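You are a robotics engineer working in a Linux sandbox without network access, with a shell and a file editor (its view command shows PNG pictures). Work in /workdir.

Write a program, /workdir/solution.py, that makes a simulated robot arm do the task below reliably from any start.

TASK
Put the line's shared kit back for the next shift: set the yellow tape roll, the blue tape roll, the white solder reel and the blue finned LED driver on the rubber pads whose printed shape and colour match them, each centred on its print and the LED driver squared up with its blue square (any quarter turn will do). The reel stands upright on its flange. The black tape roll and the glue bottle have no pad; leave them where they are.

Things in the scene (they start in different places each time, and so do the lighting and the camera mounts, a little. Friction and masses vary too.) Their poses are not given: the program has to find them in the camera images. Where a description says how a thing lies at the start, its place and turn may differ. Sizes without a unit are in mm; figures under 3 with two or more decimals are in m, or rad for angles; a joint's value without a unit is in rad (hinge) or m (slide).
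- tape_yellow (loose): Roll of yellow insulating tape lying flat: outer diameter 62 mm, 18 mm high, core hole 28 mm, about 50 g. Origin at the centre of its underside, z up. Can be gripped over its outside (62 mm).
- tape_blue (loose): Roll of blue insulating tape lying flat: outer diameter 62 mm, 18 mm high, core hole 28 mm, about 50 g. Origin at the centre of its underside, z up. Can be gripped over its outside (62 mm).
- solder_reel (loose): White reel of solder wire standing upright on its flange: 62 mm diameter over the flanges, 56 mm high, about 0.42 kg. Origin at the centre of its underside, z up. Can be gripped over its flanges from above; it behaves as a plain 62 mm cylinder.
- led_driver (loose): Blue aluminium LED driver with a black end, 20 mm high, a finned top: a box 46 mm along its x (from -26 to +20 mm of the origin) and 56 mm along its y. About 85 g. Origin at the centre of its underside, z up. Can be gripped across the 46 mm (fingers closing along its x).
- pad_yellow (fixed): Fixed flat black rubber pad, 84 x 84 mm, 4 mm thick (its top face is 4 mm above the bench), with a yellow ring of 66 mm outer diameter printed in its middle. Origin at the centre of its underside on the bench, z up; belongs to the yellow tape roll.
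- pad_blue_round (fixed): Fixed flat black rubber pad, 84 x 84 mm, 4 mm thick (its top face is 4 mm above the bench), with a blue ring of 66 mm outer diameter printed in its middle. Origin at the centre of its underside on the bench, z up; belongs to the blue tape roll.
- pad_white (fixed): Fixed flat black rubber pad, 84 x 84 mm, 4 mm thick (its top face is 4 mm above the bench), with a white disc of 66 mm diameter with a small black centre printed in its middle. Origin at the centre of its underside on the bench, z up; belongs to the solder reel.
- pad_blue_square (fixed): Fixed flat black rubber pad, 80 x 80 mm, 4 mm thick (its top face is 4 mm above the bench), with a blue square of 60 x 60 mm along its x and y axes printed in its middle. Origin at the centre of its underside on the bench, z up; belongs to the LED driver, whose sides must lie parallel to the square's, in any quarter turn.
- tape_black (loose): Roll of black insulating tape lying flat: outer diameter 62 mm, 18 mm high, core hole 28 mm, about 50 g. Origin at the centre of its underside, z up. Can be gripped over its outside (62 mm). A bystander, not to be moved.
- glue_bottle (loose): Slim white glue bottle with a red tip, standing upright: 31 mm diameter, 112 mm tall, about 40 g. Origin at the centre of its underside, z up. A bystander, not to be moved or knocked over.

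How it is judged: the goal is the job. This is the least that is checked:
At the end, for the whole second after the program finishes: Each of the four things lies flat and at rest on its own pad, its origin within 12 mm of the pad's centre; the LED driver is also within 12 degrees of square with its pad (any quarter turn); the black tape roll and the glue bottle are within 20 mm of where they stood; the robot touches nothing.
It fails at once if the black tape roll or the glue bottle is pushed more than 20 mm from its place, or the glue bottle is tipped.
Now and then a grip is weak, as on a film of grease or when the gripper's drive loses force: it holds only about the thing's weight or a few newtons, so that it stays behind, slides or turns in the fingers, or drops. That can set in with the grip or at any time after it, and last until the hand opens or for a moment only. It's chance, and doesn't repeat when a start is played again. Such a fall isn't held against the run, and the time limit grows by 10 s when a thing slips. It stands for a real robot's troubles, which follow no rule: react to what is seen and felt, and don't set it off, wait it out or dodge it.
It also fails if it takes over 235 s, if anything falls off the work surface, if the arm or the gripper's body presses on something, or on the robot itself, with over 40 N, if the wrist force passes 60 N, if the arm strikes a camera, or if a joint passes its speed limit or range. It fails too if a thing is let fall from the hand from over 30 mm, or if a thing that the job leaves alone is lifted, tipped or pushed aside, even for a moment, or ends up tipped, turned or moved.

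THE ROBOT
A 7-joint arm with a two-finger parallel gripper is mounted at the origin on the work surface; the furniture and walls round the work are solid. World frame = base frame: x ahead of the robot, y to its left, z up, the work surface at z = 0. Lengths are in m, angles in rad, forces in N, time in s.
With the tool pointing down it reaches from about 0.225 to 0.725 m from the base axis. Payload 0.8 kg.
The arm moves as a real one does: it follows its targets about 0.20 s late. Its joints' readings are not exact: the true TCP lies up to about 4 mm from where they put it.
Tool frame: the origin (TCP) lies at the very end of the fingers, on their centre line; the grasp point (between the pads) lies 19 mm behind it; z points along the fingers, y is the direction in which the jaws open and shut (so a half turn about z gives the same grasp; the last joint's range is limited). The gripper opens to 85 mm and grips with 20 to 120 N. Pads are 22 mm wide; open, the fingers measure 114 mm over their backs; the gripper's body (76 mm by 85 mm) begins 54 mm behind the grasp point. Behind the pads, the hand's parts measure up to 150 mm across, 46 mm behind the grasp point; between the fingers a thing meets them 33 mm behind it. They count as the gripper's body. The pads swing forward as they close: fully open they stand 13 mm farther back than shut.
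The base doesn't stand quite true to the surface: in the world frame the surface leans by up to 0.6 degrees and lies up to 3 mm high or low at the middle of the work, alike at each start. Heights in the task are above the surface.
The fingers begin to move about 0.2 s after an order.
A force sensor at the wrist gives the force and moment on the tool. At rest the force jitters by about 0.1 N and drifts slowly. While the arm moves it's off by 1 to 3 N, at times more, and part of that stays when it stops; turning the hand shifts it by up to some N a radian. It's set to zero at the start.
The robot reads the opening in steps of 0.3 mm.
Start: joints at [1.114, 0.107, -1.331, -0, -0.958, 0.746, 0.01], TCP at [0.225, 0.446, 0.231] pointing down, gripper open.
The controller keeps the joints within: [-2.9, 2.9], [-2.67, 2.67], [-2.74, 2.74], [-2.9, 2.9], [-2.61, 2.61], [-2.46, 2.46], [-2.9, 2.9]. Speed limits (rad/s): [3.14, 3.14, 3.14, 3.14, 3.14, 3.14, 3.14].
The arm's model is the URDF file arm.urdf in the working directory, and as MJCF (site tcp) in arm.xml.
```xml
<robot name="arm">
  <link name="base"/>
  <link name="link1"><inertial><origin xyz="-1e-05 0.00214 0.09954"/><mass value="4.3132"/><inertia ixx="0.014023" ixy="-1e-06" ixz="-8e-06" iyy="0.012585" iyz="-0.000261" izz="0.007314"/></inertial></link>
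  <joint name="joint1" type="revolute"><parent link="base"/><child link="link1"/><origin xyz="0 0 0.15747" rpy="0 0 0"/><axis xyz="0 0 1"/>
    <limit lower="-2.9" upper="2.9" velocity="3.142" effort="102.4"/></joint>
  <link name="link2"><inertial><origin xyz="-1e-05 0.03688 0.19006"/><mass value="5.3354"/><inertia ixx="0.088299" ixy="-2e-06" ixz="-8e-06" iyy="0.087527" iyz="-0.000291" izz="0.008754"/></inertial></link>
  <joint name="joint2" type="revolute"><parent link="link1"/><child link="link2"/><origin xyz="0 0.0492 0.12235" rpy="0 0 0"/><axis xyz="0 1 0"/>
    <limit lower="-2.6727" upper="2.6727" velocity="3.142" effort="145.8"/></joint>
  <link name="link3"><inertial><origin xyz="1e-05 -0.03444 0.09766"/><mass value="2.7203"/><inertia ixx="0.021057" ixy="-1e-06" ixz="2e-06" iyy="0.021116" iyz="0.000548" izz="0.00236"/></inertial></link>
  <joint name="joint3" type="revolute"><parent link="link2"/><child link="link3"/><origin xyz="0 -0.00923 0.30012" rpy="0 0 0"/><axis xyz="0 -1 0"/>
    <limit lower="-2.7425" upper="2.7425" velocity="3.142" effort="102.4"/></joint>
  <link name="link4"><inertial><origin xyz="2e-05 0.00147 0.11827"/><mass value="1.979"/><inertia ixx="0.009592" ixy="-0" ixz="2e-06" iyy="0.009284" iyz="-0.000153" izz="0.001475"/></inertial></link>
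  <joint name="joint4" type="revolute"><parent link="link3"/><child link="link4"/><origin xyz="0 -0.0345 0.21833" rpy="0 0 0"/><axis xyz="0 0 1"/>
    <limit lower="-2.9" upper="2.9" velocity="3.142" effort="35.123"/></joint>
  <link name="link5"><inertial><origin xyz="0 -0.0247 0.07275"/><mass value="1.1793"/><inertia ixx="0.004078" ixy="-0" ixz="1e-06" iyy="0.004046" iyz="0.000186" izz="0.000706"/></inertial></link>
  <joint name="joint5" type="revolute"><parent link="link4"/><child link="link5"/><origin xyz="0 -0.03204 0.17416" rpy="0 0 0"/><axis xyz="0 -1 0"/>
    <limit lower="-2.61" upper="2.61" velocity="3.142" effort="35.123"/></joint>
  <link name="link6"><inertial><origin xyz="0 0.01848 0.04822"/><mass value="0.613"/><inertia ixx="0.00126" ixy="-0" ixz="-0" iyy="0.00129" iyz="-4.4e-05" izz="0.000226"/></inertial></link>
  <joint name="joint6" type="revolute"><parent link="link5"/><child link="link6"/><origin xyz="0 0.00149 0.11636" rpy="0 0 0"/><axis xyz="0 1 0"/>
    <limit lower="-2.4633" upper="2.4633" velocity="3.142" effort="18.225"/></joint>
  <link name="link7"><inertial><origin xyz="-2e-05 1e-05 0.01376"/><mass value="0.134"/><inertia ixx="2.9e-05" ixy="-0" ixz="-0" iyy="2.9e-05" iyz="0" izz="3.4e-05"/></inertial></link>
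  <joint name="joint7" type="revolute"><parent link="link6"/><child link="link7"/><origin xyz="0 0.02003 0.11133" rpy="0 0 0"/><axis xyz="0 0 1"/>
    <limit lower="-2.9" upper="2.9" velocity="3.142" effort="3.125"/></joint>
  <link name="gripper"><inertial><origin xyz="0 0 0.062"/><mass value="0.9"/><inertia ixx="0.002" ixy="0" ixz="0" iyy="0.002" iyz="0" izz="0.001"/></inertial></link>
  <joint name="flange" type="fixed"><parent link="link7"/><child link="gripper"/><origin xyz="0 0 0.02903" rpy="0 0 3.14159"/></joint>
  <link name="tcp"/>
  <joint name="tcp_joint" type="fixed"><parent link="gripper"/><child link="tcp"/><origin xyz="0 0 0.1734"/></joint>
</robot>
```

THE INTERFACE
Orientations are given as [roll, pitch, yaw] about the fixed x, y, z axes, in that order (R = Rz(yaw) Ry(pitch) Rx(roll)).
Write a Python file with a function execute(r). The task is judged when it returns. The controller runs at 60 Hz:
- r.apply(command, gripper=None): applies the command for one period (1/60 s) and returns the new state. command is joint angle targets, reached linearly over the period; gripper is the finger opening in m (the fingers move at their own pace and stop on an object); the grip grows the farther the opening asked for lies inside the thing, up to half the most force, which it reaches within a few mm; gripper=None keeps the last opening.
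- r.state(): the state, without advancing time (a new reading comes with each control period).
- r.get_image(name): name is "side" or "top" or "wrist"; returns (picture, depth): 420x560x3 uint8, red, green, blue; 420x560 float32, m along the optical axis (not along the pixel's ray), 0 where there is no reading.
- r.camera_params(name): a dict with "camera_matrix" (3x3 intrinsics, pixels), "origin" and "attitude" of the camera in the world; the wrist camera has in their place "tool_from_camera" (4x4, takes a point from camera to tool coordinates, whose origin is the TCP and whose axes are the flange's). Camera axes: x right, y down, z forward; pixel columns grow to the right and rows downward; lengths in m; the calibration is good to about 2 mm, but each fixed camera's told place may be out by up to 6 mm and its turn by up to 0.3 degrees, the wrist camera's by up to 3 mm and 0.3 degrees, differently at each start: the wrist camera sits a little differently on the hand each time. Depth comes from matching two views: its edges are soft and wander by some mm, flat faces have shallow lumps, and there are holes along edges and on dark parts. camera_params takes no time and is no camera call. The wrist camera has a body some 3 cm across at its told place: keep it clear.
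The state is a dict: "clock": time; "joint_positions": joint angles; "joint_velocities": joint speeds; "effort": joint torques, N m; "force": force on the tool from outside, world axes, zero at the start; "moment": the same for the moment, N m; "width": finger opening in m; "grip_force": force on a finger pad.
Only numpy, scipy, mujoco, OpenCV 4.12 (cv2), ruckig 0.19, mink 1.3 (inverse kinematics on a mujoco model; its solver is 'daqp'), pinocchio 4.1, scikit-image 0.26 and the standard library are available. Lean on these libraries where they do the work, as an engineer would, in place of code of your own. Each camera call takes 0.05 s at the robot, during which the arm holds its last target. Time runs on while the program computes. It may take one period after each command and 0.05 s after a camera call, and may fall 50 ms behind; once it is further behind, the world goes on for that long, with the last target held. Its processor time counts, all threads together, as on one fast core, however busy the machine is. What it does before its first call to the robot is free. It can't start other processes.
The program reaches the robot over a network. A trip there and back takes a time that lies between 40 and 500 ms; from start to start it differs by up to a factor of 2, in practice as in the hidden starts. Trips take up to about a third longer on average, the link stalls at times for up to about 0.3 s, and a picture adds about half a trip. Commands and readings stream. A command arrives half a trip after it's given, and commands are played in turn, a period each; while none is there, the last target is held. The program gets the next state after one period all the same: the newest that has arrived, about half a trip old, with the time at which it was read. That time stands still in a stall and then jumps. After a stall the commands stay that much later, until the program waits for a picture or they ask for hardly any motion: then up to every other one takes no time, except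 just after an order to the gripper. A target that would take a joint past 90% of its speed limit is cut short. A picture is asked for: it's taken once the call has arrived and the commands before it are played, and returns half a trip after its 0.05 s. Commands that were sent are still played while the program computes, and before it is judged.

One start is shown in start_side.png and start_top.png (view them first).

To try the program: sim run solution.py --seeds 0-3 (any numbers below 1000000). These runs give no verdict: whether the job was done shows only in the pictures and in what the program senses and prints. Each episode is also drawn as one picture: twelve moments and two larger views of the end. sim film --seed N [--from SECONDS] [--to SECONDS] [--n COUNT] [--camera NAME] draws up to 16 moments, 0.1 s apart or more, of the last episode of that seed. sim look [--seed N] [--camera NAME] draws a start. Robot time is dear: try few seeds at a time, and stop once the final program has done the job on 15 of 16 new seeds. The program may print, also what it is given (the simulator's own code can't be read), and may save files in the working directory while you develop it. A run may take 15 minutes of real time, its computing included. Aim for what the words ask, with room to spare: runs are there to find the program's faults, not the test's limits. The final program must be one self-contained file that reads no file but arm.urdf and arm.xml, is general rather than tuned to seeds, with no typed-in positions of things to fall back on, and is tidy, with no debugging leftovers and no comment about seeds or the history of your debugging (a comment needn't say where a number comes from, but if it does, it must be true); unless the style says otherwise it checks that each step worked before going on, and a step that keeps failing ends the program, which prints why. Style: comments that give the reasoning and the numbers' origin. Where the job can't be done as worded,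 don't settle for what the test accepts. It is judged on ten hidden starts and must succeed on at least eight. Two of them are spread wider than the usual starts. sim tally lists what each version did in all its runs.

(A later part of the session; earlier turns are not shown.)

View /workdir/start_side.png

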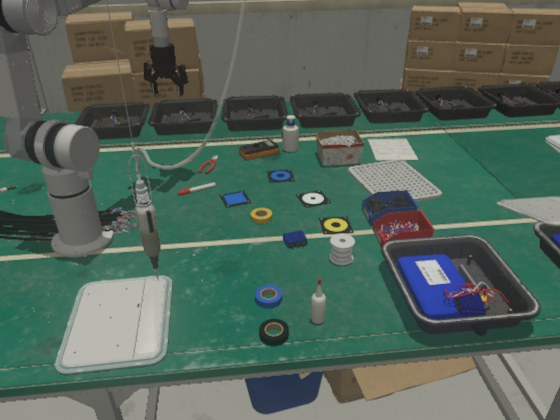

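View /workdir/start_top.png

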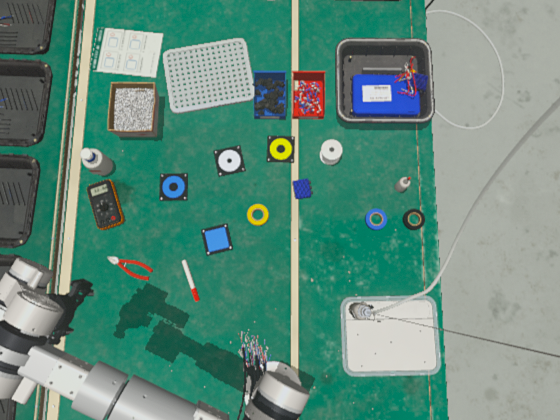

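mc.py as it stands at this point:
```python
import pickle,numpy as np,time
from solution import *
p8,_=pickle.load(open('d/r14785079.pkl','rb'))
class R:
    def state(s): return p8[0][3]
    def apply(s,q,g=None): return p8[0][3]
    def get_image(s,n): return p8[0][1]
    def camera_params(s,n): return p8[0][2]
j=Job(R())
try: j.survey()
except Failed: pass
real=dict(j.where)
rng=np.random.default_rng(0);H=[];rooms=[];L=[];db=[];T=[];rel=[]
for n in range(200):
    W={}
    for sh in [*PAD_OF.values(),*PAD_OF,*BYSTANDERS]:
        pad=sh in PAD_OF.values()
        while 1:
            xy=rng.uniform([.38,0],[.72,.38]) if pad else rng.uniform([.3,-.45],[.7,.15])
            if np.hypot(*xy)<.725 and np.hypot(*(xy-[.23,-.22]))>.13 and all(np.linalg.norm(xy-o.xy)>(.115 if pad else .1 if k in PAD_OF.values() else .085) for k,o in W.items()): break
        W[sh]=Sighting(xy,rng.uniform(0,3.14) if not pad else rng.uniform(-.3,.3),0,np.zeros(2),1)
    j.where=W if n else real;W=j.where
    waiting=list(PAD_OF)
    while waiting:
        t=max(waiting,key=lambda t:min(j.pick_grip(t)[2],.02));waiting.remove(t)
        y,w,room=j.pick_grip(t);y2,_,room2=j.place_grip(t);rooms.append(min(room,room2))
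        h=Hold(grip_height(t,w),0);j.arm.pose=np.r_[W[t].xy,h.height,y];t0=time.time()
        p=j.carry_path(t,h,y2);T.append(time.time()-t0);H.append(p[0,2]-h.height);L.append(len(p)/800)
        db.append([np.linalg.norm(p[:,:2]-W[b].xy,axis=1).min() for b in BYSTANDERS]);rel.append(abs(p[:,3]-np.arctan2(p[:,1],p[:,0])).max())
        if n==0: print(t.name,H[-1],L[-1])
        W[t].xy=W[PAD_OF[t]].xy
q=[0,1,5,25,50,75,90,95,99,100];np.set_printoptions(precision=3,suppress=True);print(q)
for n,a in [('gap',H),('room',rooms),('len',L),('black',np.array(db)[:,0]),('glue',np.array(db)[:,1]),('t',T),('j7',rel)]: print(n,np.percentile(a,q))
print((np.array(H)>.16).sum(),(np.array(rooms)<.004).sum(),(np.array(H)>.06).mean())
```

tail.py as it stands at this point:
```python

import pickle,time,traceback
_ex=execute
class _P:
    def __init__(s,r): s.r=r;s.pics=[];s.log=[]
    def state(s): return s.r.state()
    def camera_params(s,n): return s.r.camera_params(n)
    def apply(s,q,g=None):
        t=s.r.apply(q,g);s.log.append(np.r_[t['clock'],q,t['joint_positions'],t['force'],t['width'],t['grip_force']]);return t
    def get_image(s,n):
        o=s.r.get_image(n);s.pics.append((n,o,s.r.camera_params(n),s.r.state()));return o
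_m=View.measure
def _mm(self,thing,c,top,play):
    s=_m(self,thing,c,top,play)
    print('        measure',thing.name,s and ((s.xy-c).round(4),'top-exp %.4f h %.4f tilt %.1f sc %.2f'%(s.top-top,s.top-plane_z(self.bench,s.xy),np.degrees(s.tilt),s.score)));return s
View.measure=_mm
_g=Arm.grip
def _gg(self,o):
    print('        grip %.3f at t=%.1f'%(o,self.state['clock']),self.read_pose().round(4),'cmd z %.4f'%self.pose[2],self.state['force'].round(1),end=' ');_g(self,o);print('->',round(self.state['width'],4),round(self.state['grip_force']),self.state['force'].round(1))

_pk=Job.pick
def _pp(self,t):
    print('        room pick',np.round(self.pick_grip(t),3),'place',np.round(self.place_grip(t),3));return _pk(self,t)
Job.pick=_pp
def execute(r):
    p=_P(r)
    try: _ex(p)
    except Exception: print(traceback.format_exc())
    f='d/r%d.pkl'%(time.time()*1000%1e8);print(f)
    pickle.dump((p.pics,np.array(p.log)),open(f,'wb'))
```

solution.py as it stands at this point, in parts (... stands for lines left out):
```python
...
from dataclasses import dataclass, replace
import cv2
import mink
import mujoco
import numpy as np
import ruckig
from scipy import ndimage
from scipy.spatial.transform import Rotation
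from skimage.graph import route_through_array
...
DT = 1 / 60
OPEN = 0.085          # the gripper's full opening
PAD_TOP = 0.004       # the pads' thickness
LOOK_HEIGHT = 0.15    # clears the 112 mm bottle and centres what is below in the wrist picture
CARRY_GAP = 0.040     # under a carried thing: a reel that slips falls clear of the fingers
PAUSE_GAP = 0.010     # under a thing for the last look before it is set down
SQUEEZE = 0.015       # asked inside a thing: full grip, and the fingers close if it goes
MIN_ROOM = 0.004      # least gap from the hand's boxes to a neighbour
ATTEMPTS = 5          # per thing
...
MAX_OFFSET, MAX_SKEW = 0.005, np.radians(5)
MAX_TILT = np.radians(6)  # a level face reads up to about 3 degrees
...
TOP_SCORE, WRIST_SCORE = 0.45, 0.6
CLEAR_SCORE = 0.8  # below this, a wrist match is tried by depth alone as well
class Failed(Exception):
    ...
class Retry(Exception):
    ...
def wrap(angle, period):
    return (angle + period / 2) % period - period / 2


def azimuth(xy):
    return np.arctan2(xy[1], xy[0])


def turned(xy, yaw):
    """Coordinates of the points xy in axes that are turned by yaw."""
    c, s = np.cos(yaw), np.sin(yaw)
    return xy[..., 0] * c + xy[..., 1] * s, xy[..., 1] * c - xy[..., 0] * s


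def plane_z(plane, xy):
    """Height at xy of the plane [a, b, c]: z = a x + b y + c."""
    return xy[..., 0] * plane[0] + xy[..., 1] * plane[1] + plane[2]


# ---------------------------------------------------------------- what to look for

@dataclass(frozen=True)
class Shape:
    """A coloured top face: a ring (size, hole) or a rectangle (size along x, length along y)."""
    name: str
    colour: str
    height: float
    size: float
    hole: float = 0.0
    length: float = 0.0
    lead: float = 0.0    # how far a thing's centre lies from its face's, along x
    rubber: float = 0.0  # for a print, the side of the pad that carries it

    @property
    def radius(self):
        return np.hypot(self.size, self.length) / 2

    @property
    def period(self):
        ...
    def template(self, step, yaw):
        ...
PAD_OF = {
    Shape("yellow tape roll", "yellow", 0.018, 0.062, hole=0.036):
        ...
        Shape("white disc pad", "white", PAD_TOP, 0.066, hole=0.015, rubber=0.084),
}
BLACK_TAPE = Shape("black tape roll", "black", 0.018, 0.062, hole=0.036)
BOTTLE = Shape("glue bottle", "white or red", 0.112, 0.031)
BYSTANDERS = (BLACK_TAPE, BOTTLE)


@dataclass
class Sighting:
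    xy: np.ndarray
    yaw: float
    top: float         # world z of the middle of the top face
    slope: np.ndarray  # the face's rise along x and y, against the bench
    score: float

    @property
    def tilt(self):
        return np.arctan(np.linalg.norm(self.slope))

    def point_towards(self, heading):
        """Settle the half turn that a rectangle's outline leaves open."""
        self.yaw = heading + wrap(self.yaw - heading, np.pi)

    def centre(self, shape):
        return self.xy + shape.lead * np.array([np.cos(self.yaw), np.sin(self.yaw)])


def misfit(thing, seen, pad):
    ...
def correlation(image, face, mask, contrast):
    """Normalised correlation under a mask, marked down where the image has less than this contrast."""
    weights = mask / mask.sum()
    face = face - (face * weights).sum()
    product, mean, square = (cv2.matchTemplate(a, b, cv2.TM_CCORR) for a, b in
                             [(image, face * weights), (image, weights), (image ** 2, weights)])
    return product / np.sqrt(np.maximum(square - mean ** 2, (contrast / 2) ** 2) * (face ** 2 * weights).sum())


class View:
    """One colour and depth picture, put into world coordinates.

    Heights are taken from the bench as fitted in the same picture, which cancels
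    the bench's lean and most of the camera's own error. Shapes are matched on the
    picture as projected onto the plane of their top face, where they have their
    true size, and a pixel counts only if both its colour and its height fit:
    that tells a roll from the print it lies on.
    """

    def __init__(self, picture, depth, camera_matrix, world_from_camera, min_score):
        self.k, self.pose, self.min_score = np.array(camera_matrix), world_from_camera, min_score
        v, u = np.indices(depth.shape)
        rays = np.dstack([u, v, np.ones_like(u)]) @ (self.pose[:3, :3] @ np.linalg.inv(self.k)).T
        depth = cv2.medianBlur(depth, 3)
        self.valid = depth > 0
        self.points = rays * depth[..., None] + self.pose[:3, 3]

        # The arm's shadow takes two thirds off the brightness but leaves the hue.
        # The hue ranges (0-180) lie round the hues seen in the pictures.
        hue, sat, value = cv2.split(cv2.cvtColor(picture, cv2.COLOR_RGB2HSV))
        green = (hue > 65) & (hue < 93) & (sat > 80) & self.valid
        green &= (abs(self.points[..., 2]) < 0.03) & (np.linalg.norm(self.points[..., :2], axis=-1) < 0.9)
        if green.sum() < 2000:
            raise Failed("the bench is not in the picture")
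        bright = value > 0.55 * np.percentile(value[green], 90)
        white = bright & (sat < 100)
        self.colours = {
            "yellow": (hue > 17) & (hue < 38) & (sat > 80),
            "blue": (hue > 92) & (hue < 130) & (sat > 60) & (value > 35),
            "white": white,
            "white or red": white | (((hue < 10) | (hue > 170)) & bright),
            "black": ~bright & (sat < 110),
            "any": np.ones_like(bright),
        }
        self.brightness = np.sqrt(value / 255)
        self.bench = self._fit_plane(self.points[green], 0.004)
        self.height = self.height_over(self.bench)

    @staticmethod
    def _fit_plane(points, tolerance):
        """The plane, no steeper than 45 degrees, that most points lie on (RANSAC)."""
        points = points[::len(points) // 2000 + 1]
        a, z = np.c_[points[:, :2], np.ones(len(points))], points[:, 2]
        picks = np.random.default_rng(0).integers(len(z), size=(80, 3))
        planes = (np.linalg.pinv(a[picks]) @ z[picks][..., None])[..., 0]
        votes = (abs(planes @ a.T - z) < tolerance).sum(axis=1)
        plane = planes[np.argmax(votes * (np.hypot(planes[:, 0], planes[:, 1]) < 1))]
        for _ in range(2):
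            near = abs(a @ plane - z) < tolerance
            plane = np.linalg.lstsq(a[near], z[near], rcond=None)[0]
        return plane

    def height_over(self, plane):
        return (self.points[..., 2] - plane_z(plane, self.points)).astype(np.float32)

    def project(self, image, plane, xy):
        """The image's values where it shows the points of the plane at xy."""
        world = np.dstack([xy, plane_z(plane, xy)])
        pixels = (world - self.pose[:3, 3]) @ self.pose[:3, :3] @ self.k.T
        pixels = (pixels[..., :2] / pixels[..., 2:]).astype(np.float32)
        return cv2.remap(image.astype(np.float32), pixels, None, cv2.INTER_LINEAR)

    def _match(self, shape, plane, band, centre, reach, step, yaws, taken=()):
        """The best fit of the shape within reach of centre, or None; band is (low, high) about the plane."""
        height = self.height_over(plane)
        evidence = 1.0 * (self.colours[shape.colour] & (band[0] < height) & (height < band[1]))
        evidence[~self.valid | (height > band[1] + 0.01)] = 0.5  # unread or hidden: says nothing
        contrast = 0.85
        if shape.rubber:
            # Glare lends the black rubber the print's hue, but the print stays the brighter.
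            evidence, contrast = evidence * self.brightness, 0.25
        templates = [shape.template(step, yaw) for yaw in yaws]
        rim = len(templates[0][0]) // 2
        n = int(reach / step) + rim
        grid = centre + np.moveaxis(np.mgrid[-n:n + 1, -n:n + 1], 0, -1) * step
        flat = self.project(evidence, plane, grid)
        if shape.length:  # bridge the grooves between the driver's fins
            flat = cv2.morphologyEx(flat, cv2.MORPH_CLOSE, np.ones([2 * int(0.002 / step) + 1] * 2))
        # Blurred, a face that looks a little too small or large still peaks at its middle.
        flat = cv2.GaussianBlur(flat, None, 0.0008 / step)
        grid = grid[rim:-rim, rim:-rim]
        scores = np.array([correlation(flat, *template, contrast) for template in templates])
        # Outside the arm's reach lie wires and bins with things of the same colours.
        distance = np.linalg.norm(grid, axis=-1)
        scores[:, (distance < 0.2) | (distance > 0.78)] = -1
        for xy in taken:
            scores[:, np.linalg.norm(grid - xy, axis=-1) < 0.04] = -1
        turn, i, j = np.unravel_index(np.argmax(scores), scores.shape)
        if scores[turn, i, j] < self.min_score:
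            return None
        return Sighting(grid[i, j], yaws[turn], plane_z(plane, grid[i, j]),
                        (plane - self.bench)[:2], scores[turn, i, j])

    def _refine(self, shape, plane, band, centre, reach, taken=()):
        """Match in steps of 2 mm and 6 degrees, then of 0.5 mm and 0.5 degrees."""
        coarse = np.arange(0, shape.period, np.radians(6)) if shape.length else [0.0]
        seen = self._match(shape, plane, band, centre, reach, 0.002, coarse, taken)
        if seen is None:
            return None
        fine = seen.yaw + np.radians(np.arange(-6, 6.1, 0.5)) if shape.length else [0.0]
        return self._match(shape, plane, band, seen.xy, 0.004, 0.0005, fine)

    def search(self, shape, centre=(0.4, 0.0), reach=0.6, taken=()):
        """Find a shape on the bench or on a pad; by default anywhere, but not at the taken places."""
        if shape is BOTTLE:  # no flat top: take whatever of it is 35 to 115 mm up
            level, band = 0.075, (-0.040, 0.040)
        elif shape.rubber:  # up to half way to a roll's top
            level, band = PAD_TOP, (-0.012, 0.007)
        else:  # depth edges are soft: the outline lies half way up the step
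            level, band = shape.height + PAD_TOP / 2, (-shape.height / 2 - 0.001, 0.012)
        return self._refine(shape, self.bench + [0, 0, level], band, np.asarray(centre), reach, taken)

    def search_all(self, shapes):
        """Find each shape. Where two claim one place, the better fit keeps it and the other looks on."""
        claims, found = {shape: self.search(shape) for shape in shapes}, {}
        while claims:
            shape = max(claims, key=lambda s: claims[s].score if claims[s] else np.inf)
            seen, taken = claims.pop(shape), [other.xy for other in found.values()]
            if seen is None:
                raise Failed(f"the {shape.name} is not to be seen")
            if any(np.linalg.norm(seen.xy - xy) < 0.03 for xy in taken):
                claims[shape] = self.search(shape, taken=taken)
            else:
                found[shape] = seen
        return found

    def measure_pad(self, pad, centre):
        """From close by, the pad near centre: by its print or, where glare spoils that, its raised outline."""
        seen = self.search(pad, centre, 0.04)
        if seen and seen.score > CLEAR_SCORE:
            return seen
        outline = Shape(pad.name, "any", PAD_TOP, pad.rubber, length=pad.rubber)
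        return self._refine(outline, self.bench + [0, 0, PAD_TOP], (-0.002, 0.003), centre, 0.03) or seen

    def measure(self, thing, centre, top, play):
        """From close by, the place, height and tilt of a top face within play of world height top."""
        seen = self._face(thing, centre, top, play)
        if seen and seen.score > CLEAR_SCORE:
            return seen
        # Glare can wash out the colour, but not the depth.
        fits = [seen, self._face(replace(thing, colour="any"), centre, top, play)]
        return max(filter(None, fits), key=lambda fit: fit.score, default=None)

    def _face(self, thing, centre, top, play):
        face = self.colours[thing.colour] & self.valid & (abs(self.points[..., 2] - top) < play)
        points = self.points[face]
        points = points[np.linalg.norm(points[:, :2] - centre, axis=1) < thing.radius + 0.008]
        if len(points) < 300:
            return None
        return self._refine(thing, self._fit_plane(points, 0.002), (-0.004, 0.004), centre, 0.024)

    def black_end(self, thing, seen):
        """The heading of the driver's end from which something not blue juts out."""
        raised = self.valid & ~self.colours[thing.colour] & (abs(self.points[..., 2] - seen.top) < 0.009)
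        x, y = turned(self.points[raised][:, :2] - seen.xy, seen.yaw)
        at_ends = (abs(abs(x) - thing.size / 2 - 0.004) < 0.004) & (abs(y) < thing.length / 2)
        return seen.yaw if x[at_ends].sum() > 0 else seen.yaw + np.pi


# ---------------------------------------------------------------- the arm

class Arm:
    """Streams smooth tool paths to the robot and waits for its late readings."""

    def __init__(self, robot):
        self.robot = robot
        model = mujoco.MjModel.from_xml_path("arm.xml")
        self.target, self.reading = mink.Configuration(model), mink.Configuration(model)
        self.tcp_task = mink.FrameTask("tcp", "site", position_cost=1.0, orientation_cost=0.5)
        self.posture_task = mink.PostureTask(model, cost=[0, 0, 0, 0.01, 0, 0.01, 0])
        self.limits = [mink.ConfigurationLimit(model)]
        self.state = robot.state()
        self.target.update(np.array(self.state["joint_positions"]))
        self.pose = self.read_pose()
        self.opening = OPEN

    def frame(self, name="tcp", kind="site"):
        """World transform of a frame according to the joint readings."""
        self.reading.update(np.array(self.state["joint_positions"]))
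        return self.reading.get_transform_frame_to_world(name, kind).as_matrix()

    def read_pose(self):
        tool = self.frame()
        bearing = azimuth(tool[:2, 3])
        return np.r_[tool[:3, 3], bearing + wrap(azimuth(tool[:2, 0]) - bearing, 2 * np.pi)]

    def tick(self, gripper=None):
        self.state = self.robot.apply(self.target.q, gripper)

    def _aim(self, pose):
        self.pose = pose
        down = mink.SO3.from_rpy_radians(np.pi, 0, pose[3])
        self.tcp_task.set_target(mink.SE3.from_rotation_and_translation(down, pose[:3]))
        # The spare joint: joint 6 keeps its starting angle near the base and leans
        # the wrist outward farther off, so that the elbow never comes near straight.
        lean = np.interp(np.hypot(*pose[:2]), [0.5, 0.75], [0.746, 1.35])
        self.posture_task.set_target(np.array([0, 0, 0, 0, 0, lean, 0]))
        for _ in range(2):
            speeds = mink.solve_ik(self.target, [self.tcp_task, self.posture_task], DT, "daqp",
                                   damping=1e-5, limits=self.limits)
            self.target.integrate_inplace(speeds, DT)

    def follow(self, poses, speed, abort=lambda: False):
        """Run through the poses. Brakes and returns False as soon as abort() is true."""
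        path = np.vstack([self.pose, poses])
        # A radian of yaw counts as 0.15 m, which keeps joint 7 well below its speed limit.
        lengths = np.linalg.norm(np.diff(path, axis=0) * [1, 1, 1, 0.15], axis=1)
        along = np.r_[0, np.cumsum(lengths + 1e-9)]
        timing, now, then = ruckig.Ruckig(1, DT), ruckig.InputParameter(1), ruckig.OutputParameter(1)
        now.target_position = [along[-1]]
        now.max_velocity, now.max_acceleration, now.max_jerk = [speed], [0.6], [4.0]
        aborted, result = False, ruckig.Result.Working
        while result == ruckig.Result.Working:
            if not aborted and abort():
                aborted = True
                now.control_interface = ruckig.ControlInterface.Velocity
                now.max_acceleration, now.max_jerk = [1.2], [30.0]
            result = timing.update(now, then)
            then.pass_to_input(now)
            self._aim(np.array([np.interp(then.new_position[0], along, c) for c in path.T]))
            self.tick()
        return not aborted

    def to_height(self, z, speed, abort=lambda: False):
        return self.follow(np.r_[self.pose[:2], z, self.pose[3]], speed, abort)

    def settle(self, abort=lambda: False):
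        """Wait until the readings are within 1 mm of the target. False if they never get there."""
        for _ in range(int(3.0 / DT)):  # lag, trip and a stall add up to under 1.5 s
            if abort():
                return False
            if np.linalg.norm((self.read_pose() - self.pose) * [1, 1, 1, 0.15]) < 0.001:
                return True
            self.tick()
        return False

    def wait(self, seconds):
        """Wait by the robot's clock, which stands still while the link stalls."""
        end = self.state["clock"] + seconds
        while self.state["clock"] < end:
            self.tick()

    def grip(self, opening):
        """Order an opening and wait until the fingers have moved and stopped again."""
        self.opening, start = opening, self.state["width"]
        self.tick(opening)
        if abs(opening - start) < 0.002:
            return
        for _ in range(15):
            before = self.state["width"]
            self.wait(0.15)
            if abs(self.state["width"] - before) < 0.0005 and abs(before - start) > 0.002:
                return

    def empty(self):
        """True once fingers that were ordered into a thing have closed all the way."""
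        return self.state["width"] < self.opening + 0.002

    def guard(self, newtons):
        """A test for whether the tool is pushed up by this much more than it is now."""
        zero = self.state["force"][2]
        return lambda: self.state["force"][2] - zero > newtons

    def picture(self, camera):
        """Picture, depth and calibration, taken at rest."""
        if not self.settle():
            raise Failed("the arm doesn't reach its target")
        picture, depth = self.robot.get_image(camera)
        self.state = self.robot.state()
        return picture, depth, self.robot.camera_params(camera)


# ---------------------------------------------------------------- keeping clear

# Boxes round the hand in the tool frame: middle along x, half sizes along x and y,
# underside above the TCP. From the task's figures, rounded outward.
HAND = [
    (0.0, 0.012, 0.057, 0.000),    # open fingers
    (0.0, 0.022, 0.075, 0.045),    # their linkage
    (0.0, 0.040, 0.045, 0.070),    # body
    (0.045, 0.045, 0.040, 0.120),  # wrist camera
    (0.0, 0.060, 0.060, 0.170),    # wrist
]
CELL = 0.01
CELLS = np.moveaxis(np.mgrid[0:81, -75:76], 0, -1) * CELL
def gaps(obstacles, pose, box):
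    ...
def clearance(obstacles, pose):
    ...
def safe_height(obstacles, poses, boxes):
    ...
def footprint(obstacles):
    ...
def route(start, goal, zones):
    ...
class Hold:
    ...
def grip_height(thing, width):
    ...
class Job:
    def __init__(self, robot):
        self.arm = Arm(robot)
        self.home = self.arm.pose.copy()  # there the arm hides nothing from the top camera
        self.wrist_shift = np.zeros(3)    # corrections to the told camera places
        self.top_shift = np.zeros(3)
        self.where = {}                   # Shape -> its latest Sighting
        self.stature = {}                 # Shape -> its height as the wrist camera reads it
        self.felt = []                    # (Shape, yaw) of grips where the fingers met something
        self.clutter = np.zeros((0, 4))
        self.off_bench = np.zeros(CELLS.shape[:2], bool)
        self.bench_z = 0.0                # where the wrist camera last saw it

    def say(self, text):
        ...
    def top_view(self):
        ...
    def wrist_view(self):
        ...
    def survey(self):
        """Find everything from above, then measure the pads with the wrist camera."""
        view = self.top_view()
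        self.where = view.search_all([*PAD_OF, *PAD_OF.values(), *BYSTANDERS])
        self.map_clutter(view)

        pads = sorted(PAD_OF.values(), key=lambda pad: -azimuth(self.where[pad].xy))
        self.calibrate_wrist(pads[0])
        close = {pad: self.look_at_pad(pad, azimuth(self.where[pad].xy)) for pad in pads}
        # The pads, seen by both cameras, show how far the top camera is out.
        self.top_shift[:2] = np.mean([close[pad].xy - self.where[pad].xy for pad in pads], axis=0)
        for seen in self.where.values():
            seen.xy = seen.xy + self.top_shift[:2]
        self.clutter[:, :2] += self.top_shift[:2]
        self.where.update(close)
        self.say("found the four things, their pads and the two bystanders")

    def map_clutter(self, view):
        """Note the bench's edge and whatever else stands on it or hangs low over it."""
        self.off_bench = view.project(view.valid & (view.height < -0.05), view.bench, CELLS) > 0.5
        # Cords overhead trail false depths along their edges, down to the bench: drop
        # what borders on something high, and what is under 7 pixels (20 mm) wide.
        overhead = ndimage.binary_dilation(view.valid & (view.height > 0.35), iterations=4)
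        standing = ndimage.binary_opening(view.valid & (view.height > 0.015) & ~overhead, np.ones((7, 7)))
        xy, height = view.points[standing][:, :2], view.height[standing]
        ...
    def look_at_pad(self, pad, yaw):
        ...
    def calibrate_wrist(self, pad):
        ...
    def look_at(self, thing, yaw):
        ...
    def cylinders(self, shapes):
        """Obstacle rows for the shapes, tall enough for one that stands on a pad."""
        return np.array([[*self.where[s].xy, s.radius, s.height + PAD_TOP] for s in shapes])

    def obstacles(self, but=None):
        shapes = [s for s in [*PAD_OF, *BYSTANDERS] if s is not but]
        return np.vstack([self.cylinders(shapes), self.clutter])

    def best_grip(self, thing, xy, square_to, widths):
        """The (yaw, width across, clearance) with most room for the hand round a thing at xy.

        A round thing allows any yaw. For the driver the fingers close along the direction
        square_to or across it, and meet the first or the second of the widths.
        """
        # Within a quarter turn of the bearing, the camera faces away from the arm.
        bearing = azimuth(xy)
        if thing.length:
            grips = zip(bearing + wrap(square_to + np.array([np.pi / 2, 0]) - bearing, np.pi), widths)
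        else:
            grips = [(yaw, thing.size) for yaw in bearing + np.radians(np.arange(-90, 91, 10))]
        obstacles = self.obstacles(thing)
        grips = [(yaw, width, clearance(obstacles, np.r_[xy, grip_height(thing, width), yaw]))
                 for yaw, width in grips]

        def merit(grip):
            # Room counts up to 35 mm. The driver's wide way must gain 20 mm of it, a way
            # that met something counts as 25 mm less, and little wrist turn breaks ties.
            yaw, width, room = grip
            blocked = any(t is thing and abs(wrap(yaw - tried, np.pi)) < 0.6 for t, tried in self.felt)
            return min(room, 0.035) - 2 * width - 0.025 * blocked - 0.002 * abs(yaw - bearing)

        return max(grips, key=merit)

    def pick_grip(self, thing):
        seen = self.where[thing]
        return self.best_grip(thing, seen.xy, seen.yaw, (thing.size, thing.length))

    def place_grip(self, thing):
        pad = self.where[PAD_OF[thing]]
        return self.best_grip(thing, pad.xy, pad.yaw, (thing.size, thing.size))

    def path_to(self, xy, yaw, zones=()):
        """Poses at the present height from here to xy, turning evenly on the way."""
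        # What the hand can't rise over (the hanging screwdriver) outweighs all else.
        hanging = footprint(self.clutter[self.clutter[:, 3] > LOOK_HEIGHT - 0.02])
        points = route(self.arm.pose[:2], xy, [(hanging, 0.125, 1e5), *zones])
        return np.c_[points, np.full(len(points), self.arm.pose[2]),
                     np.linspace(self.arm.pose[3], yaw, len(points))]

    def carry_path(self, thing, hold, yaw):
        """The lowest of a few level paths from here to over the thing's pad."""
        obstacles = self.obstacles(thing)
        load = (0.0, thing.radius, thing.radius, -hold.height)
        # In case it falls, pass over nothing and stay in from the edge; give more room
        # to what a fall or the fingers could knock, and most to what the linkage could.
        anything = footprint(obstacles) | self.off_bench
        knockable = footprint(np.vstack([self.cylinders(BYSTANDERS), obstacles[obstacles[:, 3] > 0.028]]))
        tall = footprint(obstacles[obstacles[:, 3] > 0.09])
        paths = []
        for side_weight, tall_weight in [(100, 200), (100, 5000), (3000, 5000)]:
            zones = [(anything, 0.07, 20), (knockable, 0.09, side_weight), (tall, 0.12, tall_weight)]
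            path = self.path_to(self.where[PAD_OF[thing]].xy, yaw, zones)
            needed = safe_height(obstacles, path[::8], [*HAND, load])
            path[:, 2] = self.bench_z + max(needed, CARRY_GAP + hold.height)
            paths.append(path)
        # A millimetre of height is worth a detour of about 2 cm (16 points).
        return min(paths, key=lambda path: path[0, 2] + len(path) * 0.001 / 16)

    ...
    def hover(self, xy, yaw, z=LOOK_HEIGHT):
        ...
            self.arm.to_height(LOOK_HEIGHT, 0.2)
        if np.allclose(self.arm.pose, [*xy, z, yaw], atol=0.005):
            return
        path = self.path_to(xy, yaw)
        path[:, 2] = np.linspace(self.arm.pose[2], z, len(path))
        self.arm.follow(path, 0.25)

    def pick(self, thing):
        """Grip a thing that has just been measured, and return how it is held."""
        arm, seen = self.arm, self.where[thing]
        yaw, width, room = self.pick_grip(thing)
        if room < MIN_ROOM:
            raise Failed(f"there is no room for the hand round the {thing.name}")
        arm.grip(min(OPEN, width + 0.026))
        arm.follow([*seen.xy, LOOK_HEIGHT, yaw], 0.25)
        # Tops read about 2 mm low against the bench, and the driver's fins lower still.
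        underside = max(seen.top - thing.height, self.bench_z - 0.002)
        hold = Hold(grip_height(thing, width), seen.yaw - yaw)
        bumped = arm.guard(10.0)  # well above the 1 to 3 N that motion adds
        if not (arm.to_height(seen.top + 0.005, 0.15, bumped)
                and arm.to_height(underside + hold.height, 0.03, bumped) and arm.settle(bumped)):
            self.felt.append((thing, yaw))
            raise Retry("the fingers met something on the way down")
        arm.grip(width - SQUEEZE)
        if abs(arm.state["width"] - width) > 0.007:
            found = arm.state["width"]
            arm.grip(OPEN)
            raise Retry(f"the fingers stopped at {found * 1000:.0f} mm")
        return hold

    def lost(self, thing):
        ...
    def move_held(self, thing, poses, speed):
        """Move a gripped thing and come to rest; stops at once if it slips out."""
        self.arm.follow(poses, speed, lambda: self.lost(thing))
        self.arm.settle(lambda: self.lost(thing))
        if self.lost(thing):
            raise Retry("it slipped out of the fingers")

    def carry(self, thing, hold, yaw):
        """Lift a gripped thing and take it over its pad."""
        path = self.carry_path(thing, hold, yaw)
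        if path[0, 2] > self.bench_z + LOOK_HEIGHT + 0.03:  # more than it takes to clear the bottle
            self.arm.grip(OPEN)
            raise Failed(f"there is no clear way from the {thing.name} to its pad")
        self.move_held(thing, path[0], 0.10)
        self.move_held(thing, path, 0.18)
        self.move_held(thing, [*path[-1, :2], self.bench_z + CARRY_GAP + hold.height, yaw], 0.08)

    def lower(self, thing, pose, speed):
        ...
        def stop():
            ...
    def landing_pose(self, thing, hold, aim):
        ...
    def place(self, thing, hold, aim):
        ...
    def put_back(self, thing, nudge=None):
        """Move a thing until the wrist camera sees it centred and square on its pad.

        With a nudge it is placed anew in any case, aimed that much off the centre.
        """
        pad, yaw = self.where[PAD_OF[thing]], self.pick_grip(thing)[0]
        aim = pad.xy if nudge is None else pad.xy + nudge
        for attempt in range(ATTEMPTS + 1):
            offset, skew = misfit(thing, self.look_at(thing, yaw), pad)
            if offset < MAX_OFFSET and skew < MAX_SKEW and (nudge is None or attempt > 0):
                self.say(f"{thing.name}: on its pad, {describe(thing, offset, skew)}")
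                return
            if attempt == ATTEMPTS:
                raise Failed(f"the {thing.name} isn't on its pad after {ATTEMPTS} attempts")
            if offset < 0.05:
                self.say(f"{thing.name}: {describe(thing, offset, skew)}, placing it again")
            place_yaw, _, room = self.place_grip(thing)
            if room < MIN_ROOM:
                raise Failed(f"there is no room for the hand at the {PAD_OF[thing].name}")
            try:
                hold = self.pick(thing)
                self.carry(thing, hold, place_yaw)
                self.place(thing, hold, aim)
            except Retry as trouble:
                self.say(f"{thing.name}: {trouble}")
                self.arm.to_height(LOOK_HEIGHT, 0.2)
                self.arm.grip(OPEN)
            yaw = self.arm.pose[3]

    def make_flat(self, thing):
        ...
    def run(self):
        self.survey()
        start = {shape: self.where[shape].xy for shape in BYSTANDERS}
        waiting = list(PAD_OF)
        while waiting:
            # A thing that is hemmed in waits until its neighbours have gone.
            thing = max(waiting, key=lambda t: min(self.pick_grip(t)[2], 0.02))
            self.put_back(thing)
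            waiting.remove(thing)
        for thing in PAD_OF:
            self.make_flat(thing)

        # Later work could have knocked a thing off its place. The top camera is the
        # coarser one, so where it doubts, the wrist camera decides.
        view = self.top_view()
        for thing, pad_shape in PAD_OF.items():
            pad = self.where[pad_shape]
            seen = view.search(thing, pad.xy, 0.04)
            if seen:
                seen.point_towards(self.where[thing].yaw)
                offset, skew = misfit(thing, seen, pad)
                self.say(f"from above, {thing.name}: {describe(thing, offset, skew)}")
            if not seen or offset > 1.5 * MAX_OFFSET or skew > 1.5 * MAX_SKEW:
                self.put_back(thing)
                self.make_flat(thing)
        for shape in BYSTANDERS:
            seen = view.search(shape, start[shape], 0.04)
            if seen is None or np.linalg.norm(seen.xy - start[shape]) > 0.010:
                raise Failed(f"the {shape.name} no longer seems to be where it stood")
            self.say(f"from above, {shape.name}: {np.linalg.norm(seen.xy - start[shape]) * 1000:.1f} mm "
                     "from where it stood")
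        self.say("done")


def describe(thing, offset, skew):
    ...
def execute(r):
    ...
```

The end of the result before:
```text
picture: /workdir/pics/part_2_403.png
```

```bash
cd /workdir; cat > t9.py <<'E'
import pickle,glob
from solution import *
class R:
    def state(s): return {'joint_positions':np.zeros(7)}
a=Arm(R());ALL=[*PAD_OF,*PAD_OF.values(),*BYSTANDERS]
for f in sorted(glob.glob('d/r*.pkl')):
    P,_=pickle.load(open(f,'rb'))
    if len(P)<12: continue
    n,(im,d),p,st=P[0];T=np.eye(4);T[:3,:3]=Rotation.from_euler('xyz',p['attitude']).as_matrix();T[:3,3]=p['origin']
    tv=View(im,d,p['camera_matrix'],T,0);g=tv.search_all(ALL);sh=[];tips=[]
    for idx,(n,(im,d),p,st) in enumerate(P):
        if n=='top':continue
        a.state=st;tcp=a.read_pose();v=View(im,d,p['camera_matrix'],a.frame()@p['tool_from_camera'],.6)
        if idx<=6:
            s=min(PAD_OF.values(),key=lambda s:np.linalg.norm(g[s].xy-tcp[:2]));sh.append(v.measure_pad(s,tcp[:2]).xy-g[s].xy)
        m=v.valid&(v.height>.1)&(v.height<.118)&(np.linalg.norm(v.points[...,:2]-g[BOTTLE].xy,axis=-1)<.03)
        if m.sum()>40 and tcp[2]>.14: tips.append(np.median(v.points[m][:,:2],axis=0))
    o=[tv._refine(BOTTLE,tv.bench+[0,0,L],(lo-L,.115-L),g[BOTTLE].xy,.03).xy for L,lo in [(.075,.035),(.06,.035),(.055,.035)]]
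    if tips: print(g[BOTTLE].xy,len(tips),[((x+np.mean(sh,0)-np.median(tips,0))*1e3).round(1) for x in o])
E
python3 t9.py
cat > t10.py <<'E'
import cv2,numpy as np,glob
D=[]
for f in glob.glob('pics/look_*.png'):
    im=cv2.imread(f)
    if f.endswith('look_7.png'): continue
    h,s,v=cv2.split(cv2.cvtColor(im,cv2.COLOR_BGR2HSV))
    red=(((h<8)|(h>172))&(s>140)&(v>50));red[:265]=0;red[335:]=0;red[:,:168]=0;red[:,225:]=0
    n,l,st,c=cv2.connectedComponentsWithStats(red.astype('u1'));
    if n<2: continue
    r=c[1+np.argmax(st[1:,4])]
    pen=((s<70)&(v>85))|red;n,l,st,c=cv2.connectedComponentsWithStats(cv2.morphologyEx(pen.astype('u1'),cv2.MORPH_CLOSE,np.ones((3,3))))
    P=np.argwhere(l==l[int(r[1]),int(r[0])])[:,::-1].astype(float);P=P[np.linalg.norm(P-r,axis=1)<30]
    if len(P)<80 or len(P)>400: continue
    u=np.linalg.svd(P-P.mean(0))[2][0];u*=-np.sign(u[1]);t=(P-P.mean(0))@u;end=P.mean(0)+u*t.min()
    seg=end+np.outer(np.linspace(.13,.195,20)/.00285,u)
    dark=cv2.morphologyEx(((v<60)&(s<130)|((h>95)&(h<125)&(s>100))|((h>18)&(h<36)&(s>150))|((s<40)&(v>120))).astype('u1'),cv2.MORPH_OPEN,np.ones((15,15)))
    n,l,st,c=cv2.connectedComponentsWithStats(dark);c=[c[i] for i in range(1,n) if 600<st[i,4]<1200]
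    D.append(min(np.linalg.norm(seg-x,axis=1).min() for x in c)*2.85)
D=np.sort(D);print(len(D),D[:25].round(),(D<37).mean())
E
python3 t10.py
```

```text
[ 0.441  -0.0935] 2 [array([-1.1,  0.9]), array([0.9, 0.4]), array([ 1.4, -0.1])]
[ 0.441  -0.0935] 2 [array([-1.1,  0.9]), array([0.9, 0.4]), array([ 1.4, -0.1])]
[ 0.45 -0.19] 1 [array([-0.8,  4.8]), array([1.2, 2.8]), array([2.2, 2.3])]
[ 0.6335 -0.241 ] 3 [array([1.5, 2.9]), array([5. , 0.4]), array([ 6.5, -0.6])]
[ 0.575 -0.383] 1 [array([-3.1, 11.2]), array([-0.1,  7.7]), array([1.4, 6.2])]
Traceback (most recent call last):
  File "/workdir/t10.py", line 18, in <module>
    D.append(min(np.linalg.norm(seg-x,axis=1).min() for x in c)*2.85)
             ~~~^^^^^^^^^^^^^^^^^^^^^^^^^^^^^^^^^^^^^^^^^^^^^^^
ValueError: min() iterable argument is empty
```

```bash
cd /workdir; sed -i 's/    D.append(min(/    if c: D.append(min(/' t10.py; python3 t10.py
python3 - <<'E'
s=open('solution.py').read()
def rp(a,b,n=1):
    global s
    assert s.count(a)==n,a
    s=s.replace(a,b)
rp("level, band = 0.075, (-0.040, 0.040)","level, band = 0.065, (-0.030, 0.050)")
rp('''    def black_end(self''','''    def bottle_tip(self, centre):
        """From close by, where the top 20 mm of the bottle near centre are, or None."""
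        points = self.points[self.valid & (abs(self.height - BOTTLE.height + 0.008) < 0.012)][:, :2]
        points = points[np.linalg.norm(points - centre, axis=1) < 0.03]
        return np.median(points, axis=0) if len(points) > 30 else None

    def black_end(self''')
rp('''        self.where.update(close)
''','''        self.where.update(close)
        self.stood = {shape: self.where[shape].xy for shape in BYSTANDERS}

        # Seen aslant from above, the tall bottle is out by up to 10 mm: too much for gripping beside it.
        bottle = self.where[BOTTLE]
        self.hover(bottle.xy, azimuth(bottle.xy), LOOK_HEIGHT + 0.05)
        tip = self.wrist_view().bottle_tip(bottle.xy)
        if tip is None:
            raise Failed(f"the wrist camera can't find the {BOTTLE.name}")
        bottle.xy = tip
''')
rp('''        self.stature = {} ''','''        self.stood = {}                   # bystander -> where the top camera first saw it
        self.stature = {} ''')
rp("        start = {shape: self.where[shape].xy for shape in BYSTANDERS}\n","")
a=s.index("        for shape in BYSTANDERS:\n            seen = view.search(shape, start");b=s.index('        self.say("done")')
s=s[:a]+'''        for shape, stood in self.stood.items():
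            seen = view.search(shape, stood, 0.04)
            moved = np.linalg.norm(seen.xy - stood) if seen else np.inf
            if moved > 0.010:
                raise Failed(f"the {shape.name} no longer seems to be where it stood")
            self.say(f"from above, {shape.name}: {moved * 1000:.1f} mm from where it stood")
'''+s[b:]
rp('''        """Obstacle rows for the shapes, tall enough for one that stands on a pad."""
        return np.array([[*self.where[s].xy, s.radius, s.height + PAD_TOP] for s in shapes])''','''        """Obstacle rows for the shapes; one that has a pad may be standing on it."""
        return np.array([[*self.where[s].xy, s.radius, s.height + PAD_TOP * (s in PAD_OF)] for s in shapes])''')
rp('''    (0.0, 0.040, 0.045, 0.070),    # body
    (0.045, 0.045, 0.040, 0.120),  # wrist camera''','''    (0.0, 0.038, 0.043, 0.070),    # body
    (0.045, 0.045, 0.036, 0.125),  # wrist camera and its mount''')
rp("From the task's figures, rounded outward.","From the task's figures and the camera's told place,\n# rounded outward; the linkage's depth and the wrist's size are estimates.")
rp('''        """The middle of the thing's underside."""''',"",0) if False else None
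rp('''        return self.xy + shape.lead * np.array([np.cos(self.yaw), np.sin(self.yaw)])''','''        """The middle of the thing's underside."""
        return self.xy + shape.lead * ahead(self.yaw) + shape.height * np.cos(self.tilt) * self.slope''')
rp('''def turned(xy''','''def ahead(yaw):
    return np.array([np.cos(yaw), np.sin(yaw)])


def turned(xy''')
rp('''@dataclass
class Hold:''','''@dataclass
class Grip:
    """A way to put the hand round a thing."""
    yaw: float
    width: float  # of the thing between the fingers
    shift: float  # of the TCP from the thing's middle, along the tool's x
    room: float   # the hand's least gap to a neighbour


@dataclass
class Hold:''')
a=s.index("    def best_grip(");b=s.index("    def path_to(")
s=s[:a]+'''    def best_grip(self, thing, at, widths, shifts):
        """The grip with most room for the hand round a thing whose place and yaw are those of `at`.

        A round thing allows any yaw. For the driver the fingers close along its x or
        across that, and meet the first or the second of the widths.
        """
        # Within a quarter turn of the bearing, the camera faces away from the arm.
        bearing = azimuth(at.xy)
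        if thing.length:
            ways = zip(bearing + wrap(at.yaw + np.array([np.pi / 2, 0]) - bearing, np.pi), widths)
        else:
            ways = [(yaw, thing.size) for yaw in bearing + np.radians(np.arange(-90, 91, 10))]
        obstacles, grips = self.obstacles(thing), []
        for yaw, width in ways:
            for shift in shifts:
                pose = np.r_[at.xy + shift * ahead(yaw), grip_height(thing, width), yaw]
                grips.append(Grip(yaw, width, shift, clearance(obstacles, pose)))

        def merit(grip):
            # Room counts up to 35 mm. The driver's wide way must gain 20 mm of it or be the
            # only one with 12 mm, a way that met something counts as 25 mm less, and little
            # wrist turn breaks ties.
            room = min(grip.room, 0.035) + 10 * min(grip.room - 0.012, 0)
            blocked = any(t is thing and abs(wrap(grip.yaw - yaw, np.pi)) < 0.6 for t, yaw in self.felt)
            return room - 2 * grip.width - 0.025 * blocked - 0.002 * abs(grip.yaw - bearing)

        return max(grips, key=merit)

    def pick_grip(self, thing):
        widths = thing.size, thing.length
        grip = self.best_grip(thing, self.where[thing], widths, [0.0])
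        if thing.length and grip.room < 0.015:
            # The driver's flat sides leave the 22 mm pads 12 mm of play: use it to dodge a neighbour.
            grip = self.best_grip(thing, self.where[thing], widths, [0.0, -0.012, 0.012])
        return grip

    def place_grip(self, thing, grip):
        return self.best_grip(thing, self.where[PAD_OF[thing]], (grip.width, grip.width), [grip.shift])

'''+s[b:]
rp("def carry_path(self, thing, hold, yaw):\n        \"\"\"The lowest of a few level paths from here to over the thing's pad.\"\"\"","def carry_path(self, thing, hold, grip):\n        \"\"\"The lowest of a few level paths from here to over the thing's pad, arriving as grip says.\"\"\"")
rp('''        load = (0.0, thing.radius, thing.radius, -hold.height)
''','''        goal = self.where[PAD_OF[thing]].xy + grip.shift * ahead(grip.yaw)
        load = (-grip.shift, thing.radius, thing.radius, -hold.height)
''')
rp("self.path_to(self.where[PAD_OF[thing]].xy, yaw, zones)","self.path_to(goal, grip.yaw, zones)")
rp("def pick(self, thing):","def pick(self, thing, grip):")
rp('''        arm, seen = self.arm, self.where[thing]
        yaw, width, room = self.pick_grip(thing)
        if room < MIN_ROOM:
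            raise Failed(f"there is no room for the hand round the {thing.name}")
''','''        arm, seen, yaw, width = self.arm, self.where[thing], grip.yaw, grip.width
''')
rp("[*seen.xy, LOOK_HEIGHT, yaw]","[*(seen.xy + grip.shift * ahead(yaw)), LOOK_HEIGHT, yaw]")
rp("def carry(self, thing, hold, yaw):","def carry(self, thing, hold, grip):")
rp("self.carry_path(thing, hold, yaw)","self.carry_path(thing, hold, grip)")
rp("hold.height, yaw], 0.08)","hold.height, grip.yaw], 0.08)")
rp("self.pick_grip(thing)[0]","self.pick_grip(thing).yaw")
rp("self.pick_grip(t)[2]","self.pick_grip(t).room")
rp('''            place_yaw, _, room = self.place_grip(thing)
            if room < MIN_ROOM:
                raise Failed(f"there is no room for the hand at the {PAD_OF[thing].name}")
            try:
                hold = self.pick(thing)
                self.carry(thing, hold, place_yaw)
''','''            picking = self.pick_grip(thing)
            placing = self.place_grip(thing, picking)
            if min(picking.room, placing.room) < MIN_ROOM:
                raise Failed(f"there is no room for the hand round the {thing.name} or at its pad")
            try:
                hold = self.pick(thing, picking)
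                self.carry(thing, hold, placing)
''')
open('solution.py','w').write(s)
m=open('mc.py').read()
m=m.replace("j.pick_grip(t)[2]","j.pick_grip(t).room").replace("y,w,room=j.pick_grip(t);y2,_,room2=j.place_grip(t);","g=j.pick_grip(t);y,w,room=g.yaw,g.width,g.room;y2=j.place_grip(t,g);room2=y2.room;").replace("np.r_[W[t].xy,h.height,y]","np.r_[W[t].xy+g.shift*ahead(y),h.height,y]").replace("else .085)","else .075 if sh is BOTTLE else .085)").replace("range(200)","range(600)")
open('mc.py','w').write(m)
t=open('tail.py').read()
t=t.replace("def _pp(self,t):","def _pp(self,t,g):").replace("np.round(self.pick_grip(t),3),'place',np.round(self.place_grip(t),3));return _pk(self,t)","g,self.place_grip(t,g),self.where[BOTTLE].xy,self.stood[BOTTLE]);return _pk(self,t,g)")
open('tail.py','w').write(t)
E
python3 mc.py; cat solution.py tail.py > dev.py; sim run dev.py --seeds 401
```

```text
147 [ 69. 106. 194. 387. 390. 391. 395. 395. 401. 404. 405. 406. 422. 422.
 423. 424. 425. 425. 427. 428. 429. 430. 431. 432. 433.] 0.0
yellow tape roll 0.039999999999999994 0.17125
blue tape roll 0.039999999999999994 0.49125
LED driver 0.072 0.73125
solder reel 0.04000000000000001 0.53125
[0, 1, 5, 25, 50, 75, 90, 95, 99, 100]
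gap [0.04  0.04  0.04  0.04  0.04  0.04  0.04  0.04  0.04  0.124]
room [0.015 0.02  0.026 0.037 0.044 0.063 0.082 0.095 0.122 0.189]
len [0.071 0.101 0.141 0.271 0.411 0.561 0.701 0.771 0.911 1.131]
black [0.046 0.087 0.098 0.119 0.167 0.251 0.342 0.387 0.489 0.598]
glue [0.075 0.078 0.093 0.13  0.169 0.244 0.33  0.377 0.49  0.603]
t [0.011 0.013 0.015 0.021 0.028 0.036 0.043 0.045 0.052 0.063]
j7 [0.001 0.004 0.01  0.056 0.221 0.698 1.139 1.358 1.522 1.746]
0 0 0.01
seed 401: ran (122.59 s, 2.12 s of it while the program computed)
  peaks (forces smoothed over 0.04 s; joint_speed as a share of its limit): {'wrist_N': 10.09, 'joint_speed': 0.53}
  printed:
     21.8 s  found the four things, their pads and the two bystanders
            measure yellow tape roll (array([-0.001 ,  0.0005]), 'top-exp -0.0159 h 0.0161 tilt 0.1 sc 0.93')
            room pick Grip(yaw=np.float64(-0.414614452363105), width=0.062, shift=0.0, room=np.float64(0.06346887904811266)) Grip(yaw=np.float64(0.0308343801049619), width=0.062, shift=0.0, room=np.float64(0.04753842903430991)) [ 0.64207654 -0.19011172] [ 0.640375 -0.187875]
            measure yellow tape roll (array([ 0.0015, -0.0005]), 'top-exp 0.0030 h 0.0559 tilt 0.2 sc 0.92')
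            measure yellow tape roll (array([ 0.0015, -0.0005]), 'top-exp 0.0030 h 0.0303 tilt 0.1 sc 0.92')
            measure yellow tape roll (array([0., 0.]), 'top-exp -0.0119 h 0.0201 tilt 0.1 sc 0.95')
     44.7 s  yellow tape roll: on its pad, 1.1 mm off centre
            measure blue tape roll (array([-0.0005,  0.001 ]), 'top-exp -0.0158 h 0.0162 tilt 0.1 sc 0.92')
            room pick Grip(yaw=np.float64(-0.6432168654291001), width=0.062, shift=0.0, room=np.float64(0.03785081721540243)) Grip(yaw=np.float64(0.4943940038708874), width=0.062, shift=0.0, room=np.float64(0.13682269544675044)) [ 0.64207654 -0.19011172] [ 0.640375 -0.187875]
            measure blue tape roll (array([0.0005, 0.    ]), 'top-exp 0.0030 h 0.0572 tilt 0.3 sc 0.90')
            measure blue tape roll (array([0.001, 0.   ]), 'top-exp 0.0030 h 0.0305 tilt 0.4 sc 0.90')
            measure blue tape roll (array([0., 0.]), 'top-exp -0.0119 h 0.0201 tilt 0.1 sc 0.92')
     69.8 s  blue tape roll: on its pad, 0.5 mm off centre
            measure solder reel (array([-0.001,  0.   ]), 'top-exp -0.0159 h 0.0541 tilt 0.1 sc 0.94')
            room pick Grip(yaw=np.float64(-0.056880665098788655), width=0.062, shift=0.0, room=np.float64(0.054475854308470614)) Grip(yaw=np.float64(0.2065550010281451), width=0.062, shift=0.0, room=np.float64(0.06014756625859022)) [ 0.64207654 -0.19011172] [ 0.640375 -0.187875]
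            measure solder reel (array([0.001, 0.   ]), 'top-exp 0.0031 h 0.0952 tilt 0.3 sc 0.82')
            measure solder reel (array([0.001, 0.   ]), 'top-exp 0.0030 h 0.0683 tilt 0.2 sc 0.82')
            measure solder reel (array([0., 0.]), 'top-exp -0.0119 h 0.0581 tilt 0.0 sc 0.94')
     91.0 s  solder reel: on its pad, 1.2 mm off centre
            measure LED driver (array([-0.001 ,  0.0015]), 'top-exp -0.0183 h 0.0157 tilt 0.2 sc 0.95')
            room pick Grip(yaw=np.float64(-1.0035643198967397), width=0.046, shift=-0.012, room=np.float64(0.019564766034502273)) Grip(yaw=np.float64(0.07853981633974488), width=0.046, shift=-0.012, room=np.float64(0.08124673021325361)) [ 0.64207654 -0.19011172] [ 0.640375 -0.187875]
            measure LED driver (array([0.012 , 0.0005]), 'top-exp 0.0025 h 0.0579 tilt 0.3 sc 0.91')
            measure LED driver (array([0.0115, 0.0005]), 'top-exp 0.0024 h 0.0299 tilt 0.6 sc 0.91')
            measure LED driver (array([-0.0005,  0.0005]), 'top-exp -0.0147 h 0.0193 tilt 1.0 sc 0.96')
    116.8 s  LED driver: on its pad, 0.7 mm off centre, 0.5 degrees out of square
    120.9 s  from above, yellow tape roll: 2.5 mm off centre
    120.9 s  from above, blue tape roll: 1.4 mm off centre
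    120.9 s  from above, LED driver: 0.3 mm off centre, 1.5 degrees out of square
    120.9 s  from above, solder reel: 0.7 mm off centre
    120.9 s  from above, black tape roll: 0.7 mm from where it stood
    120.9 s  from above, glue bottle: 2.0 mm from where it stood
    120.9 s  done
    d/r17002856.pkl
seed 401 drawn, picture: /workdir/pics/film_33_401.png
1 run
```

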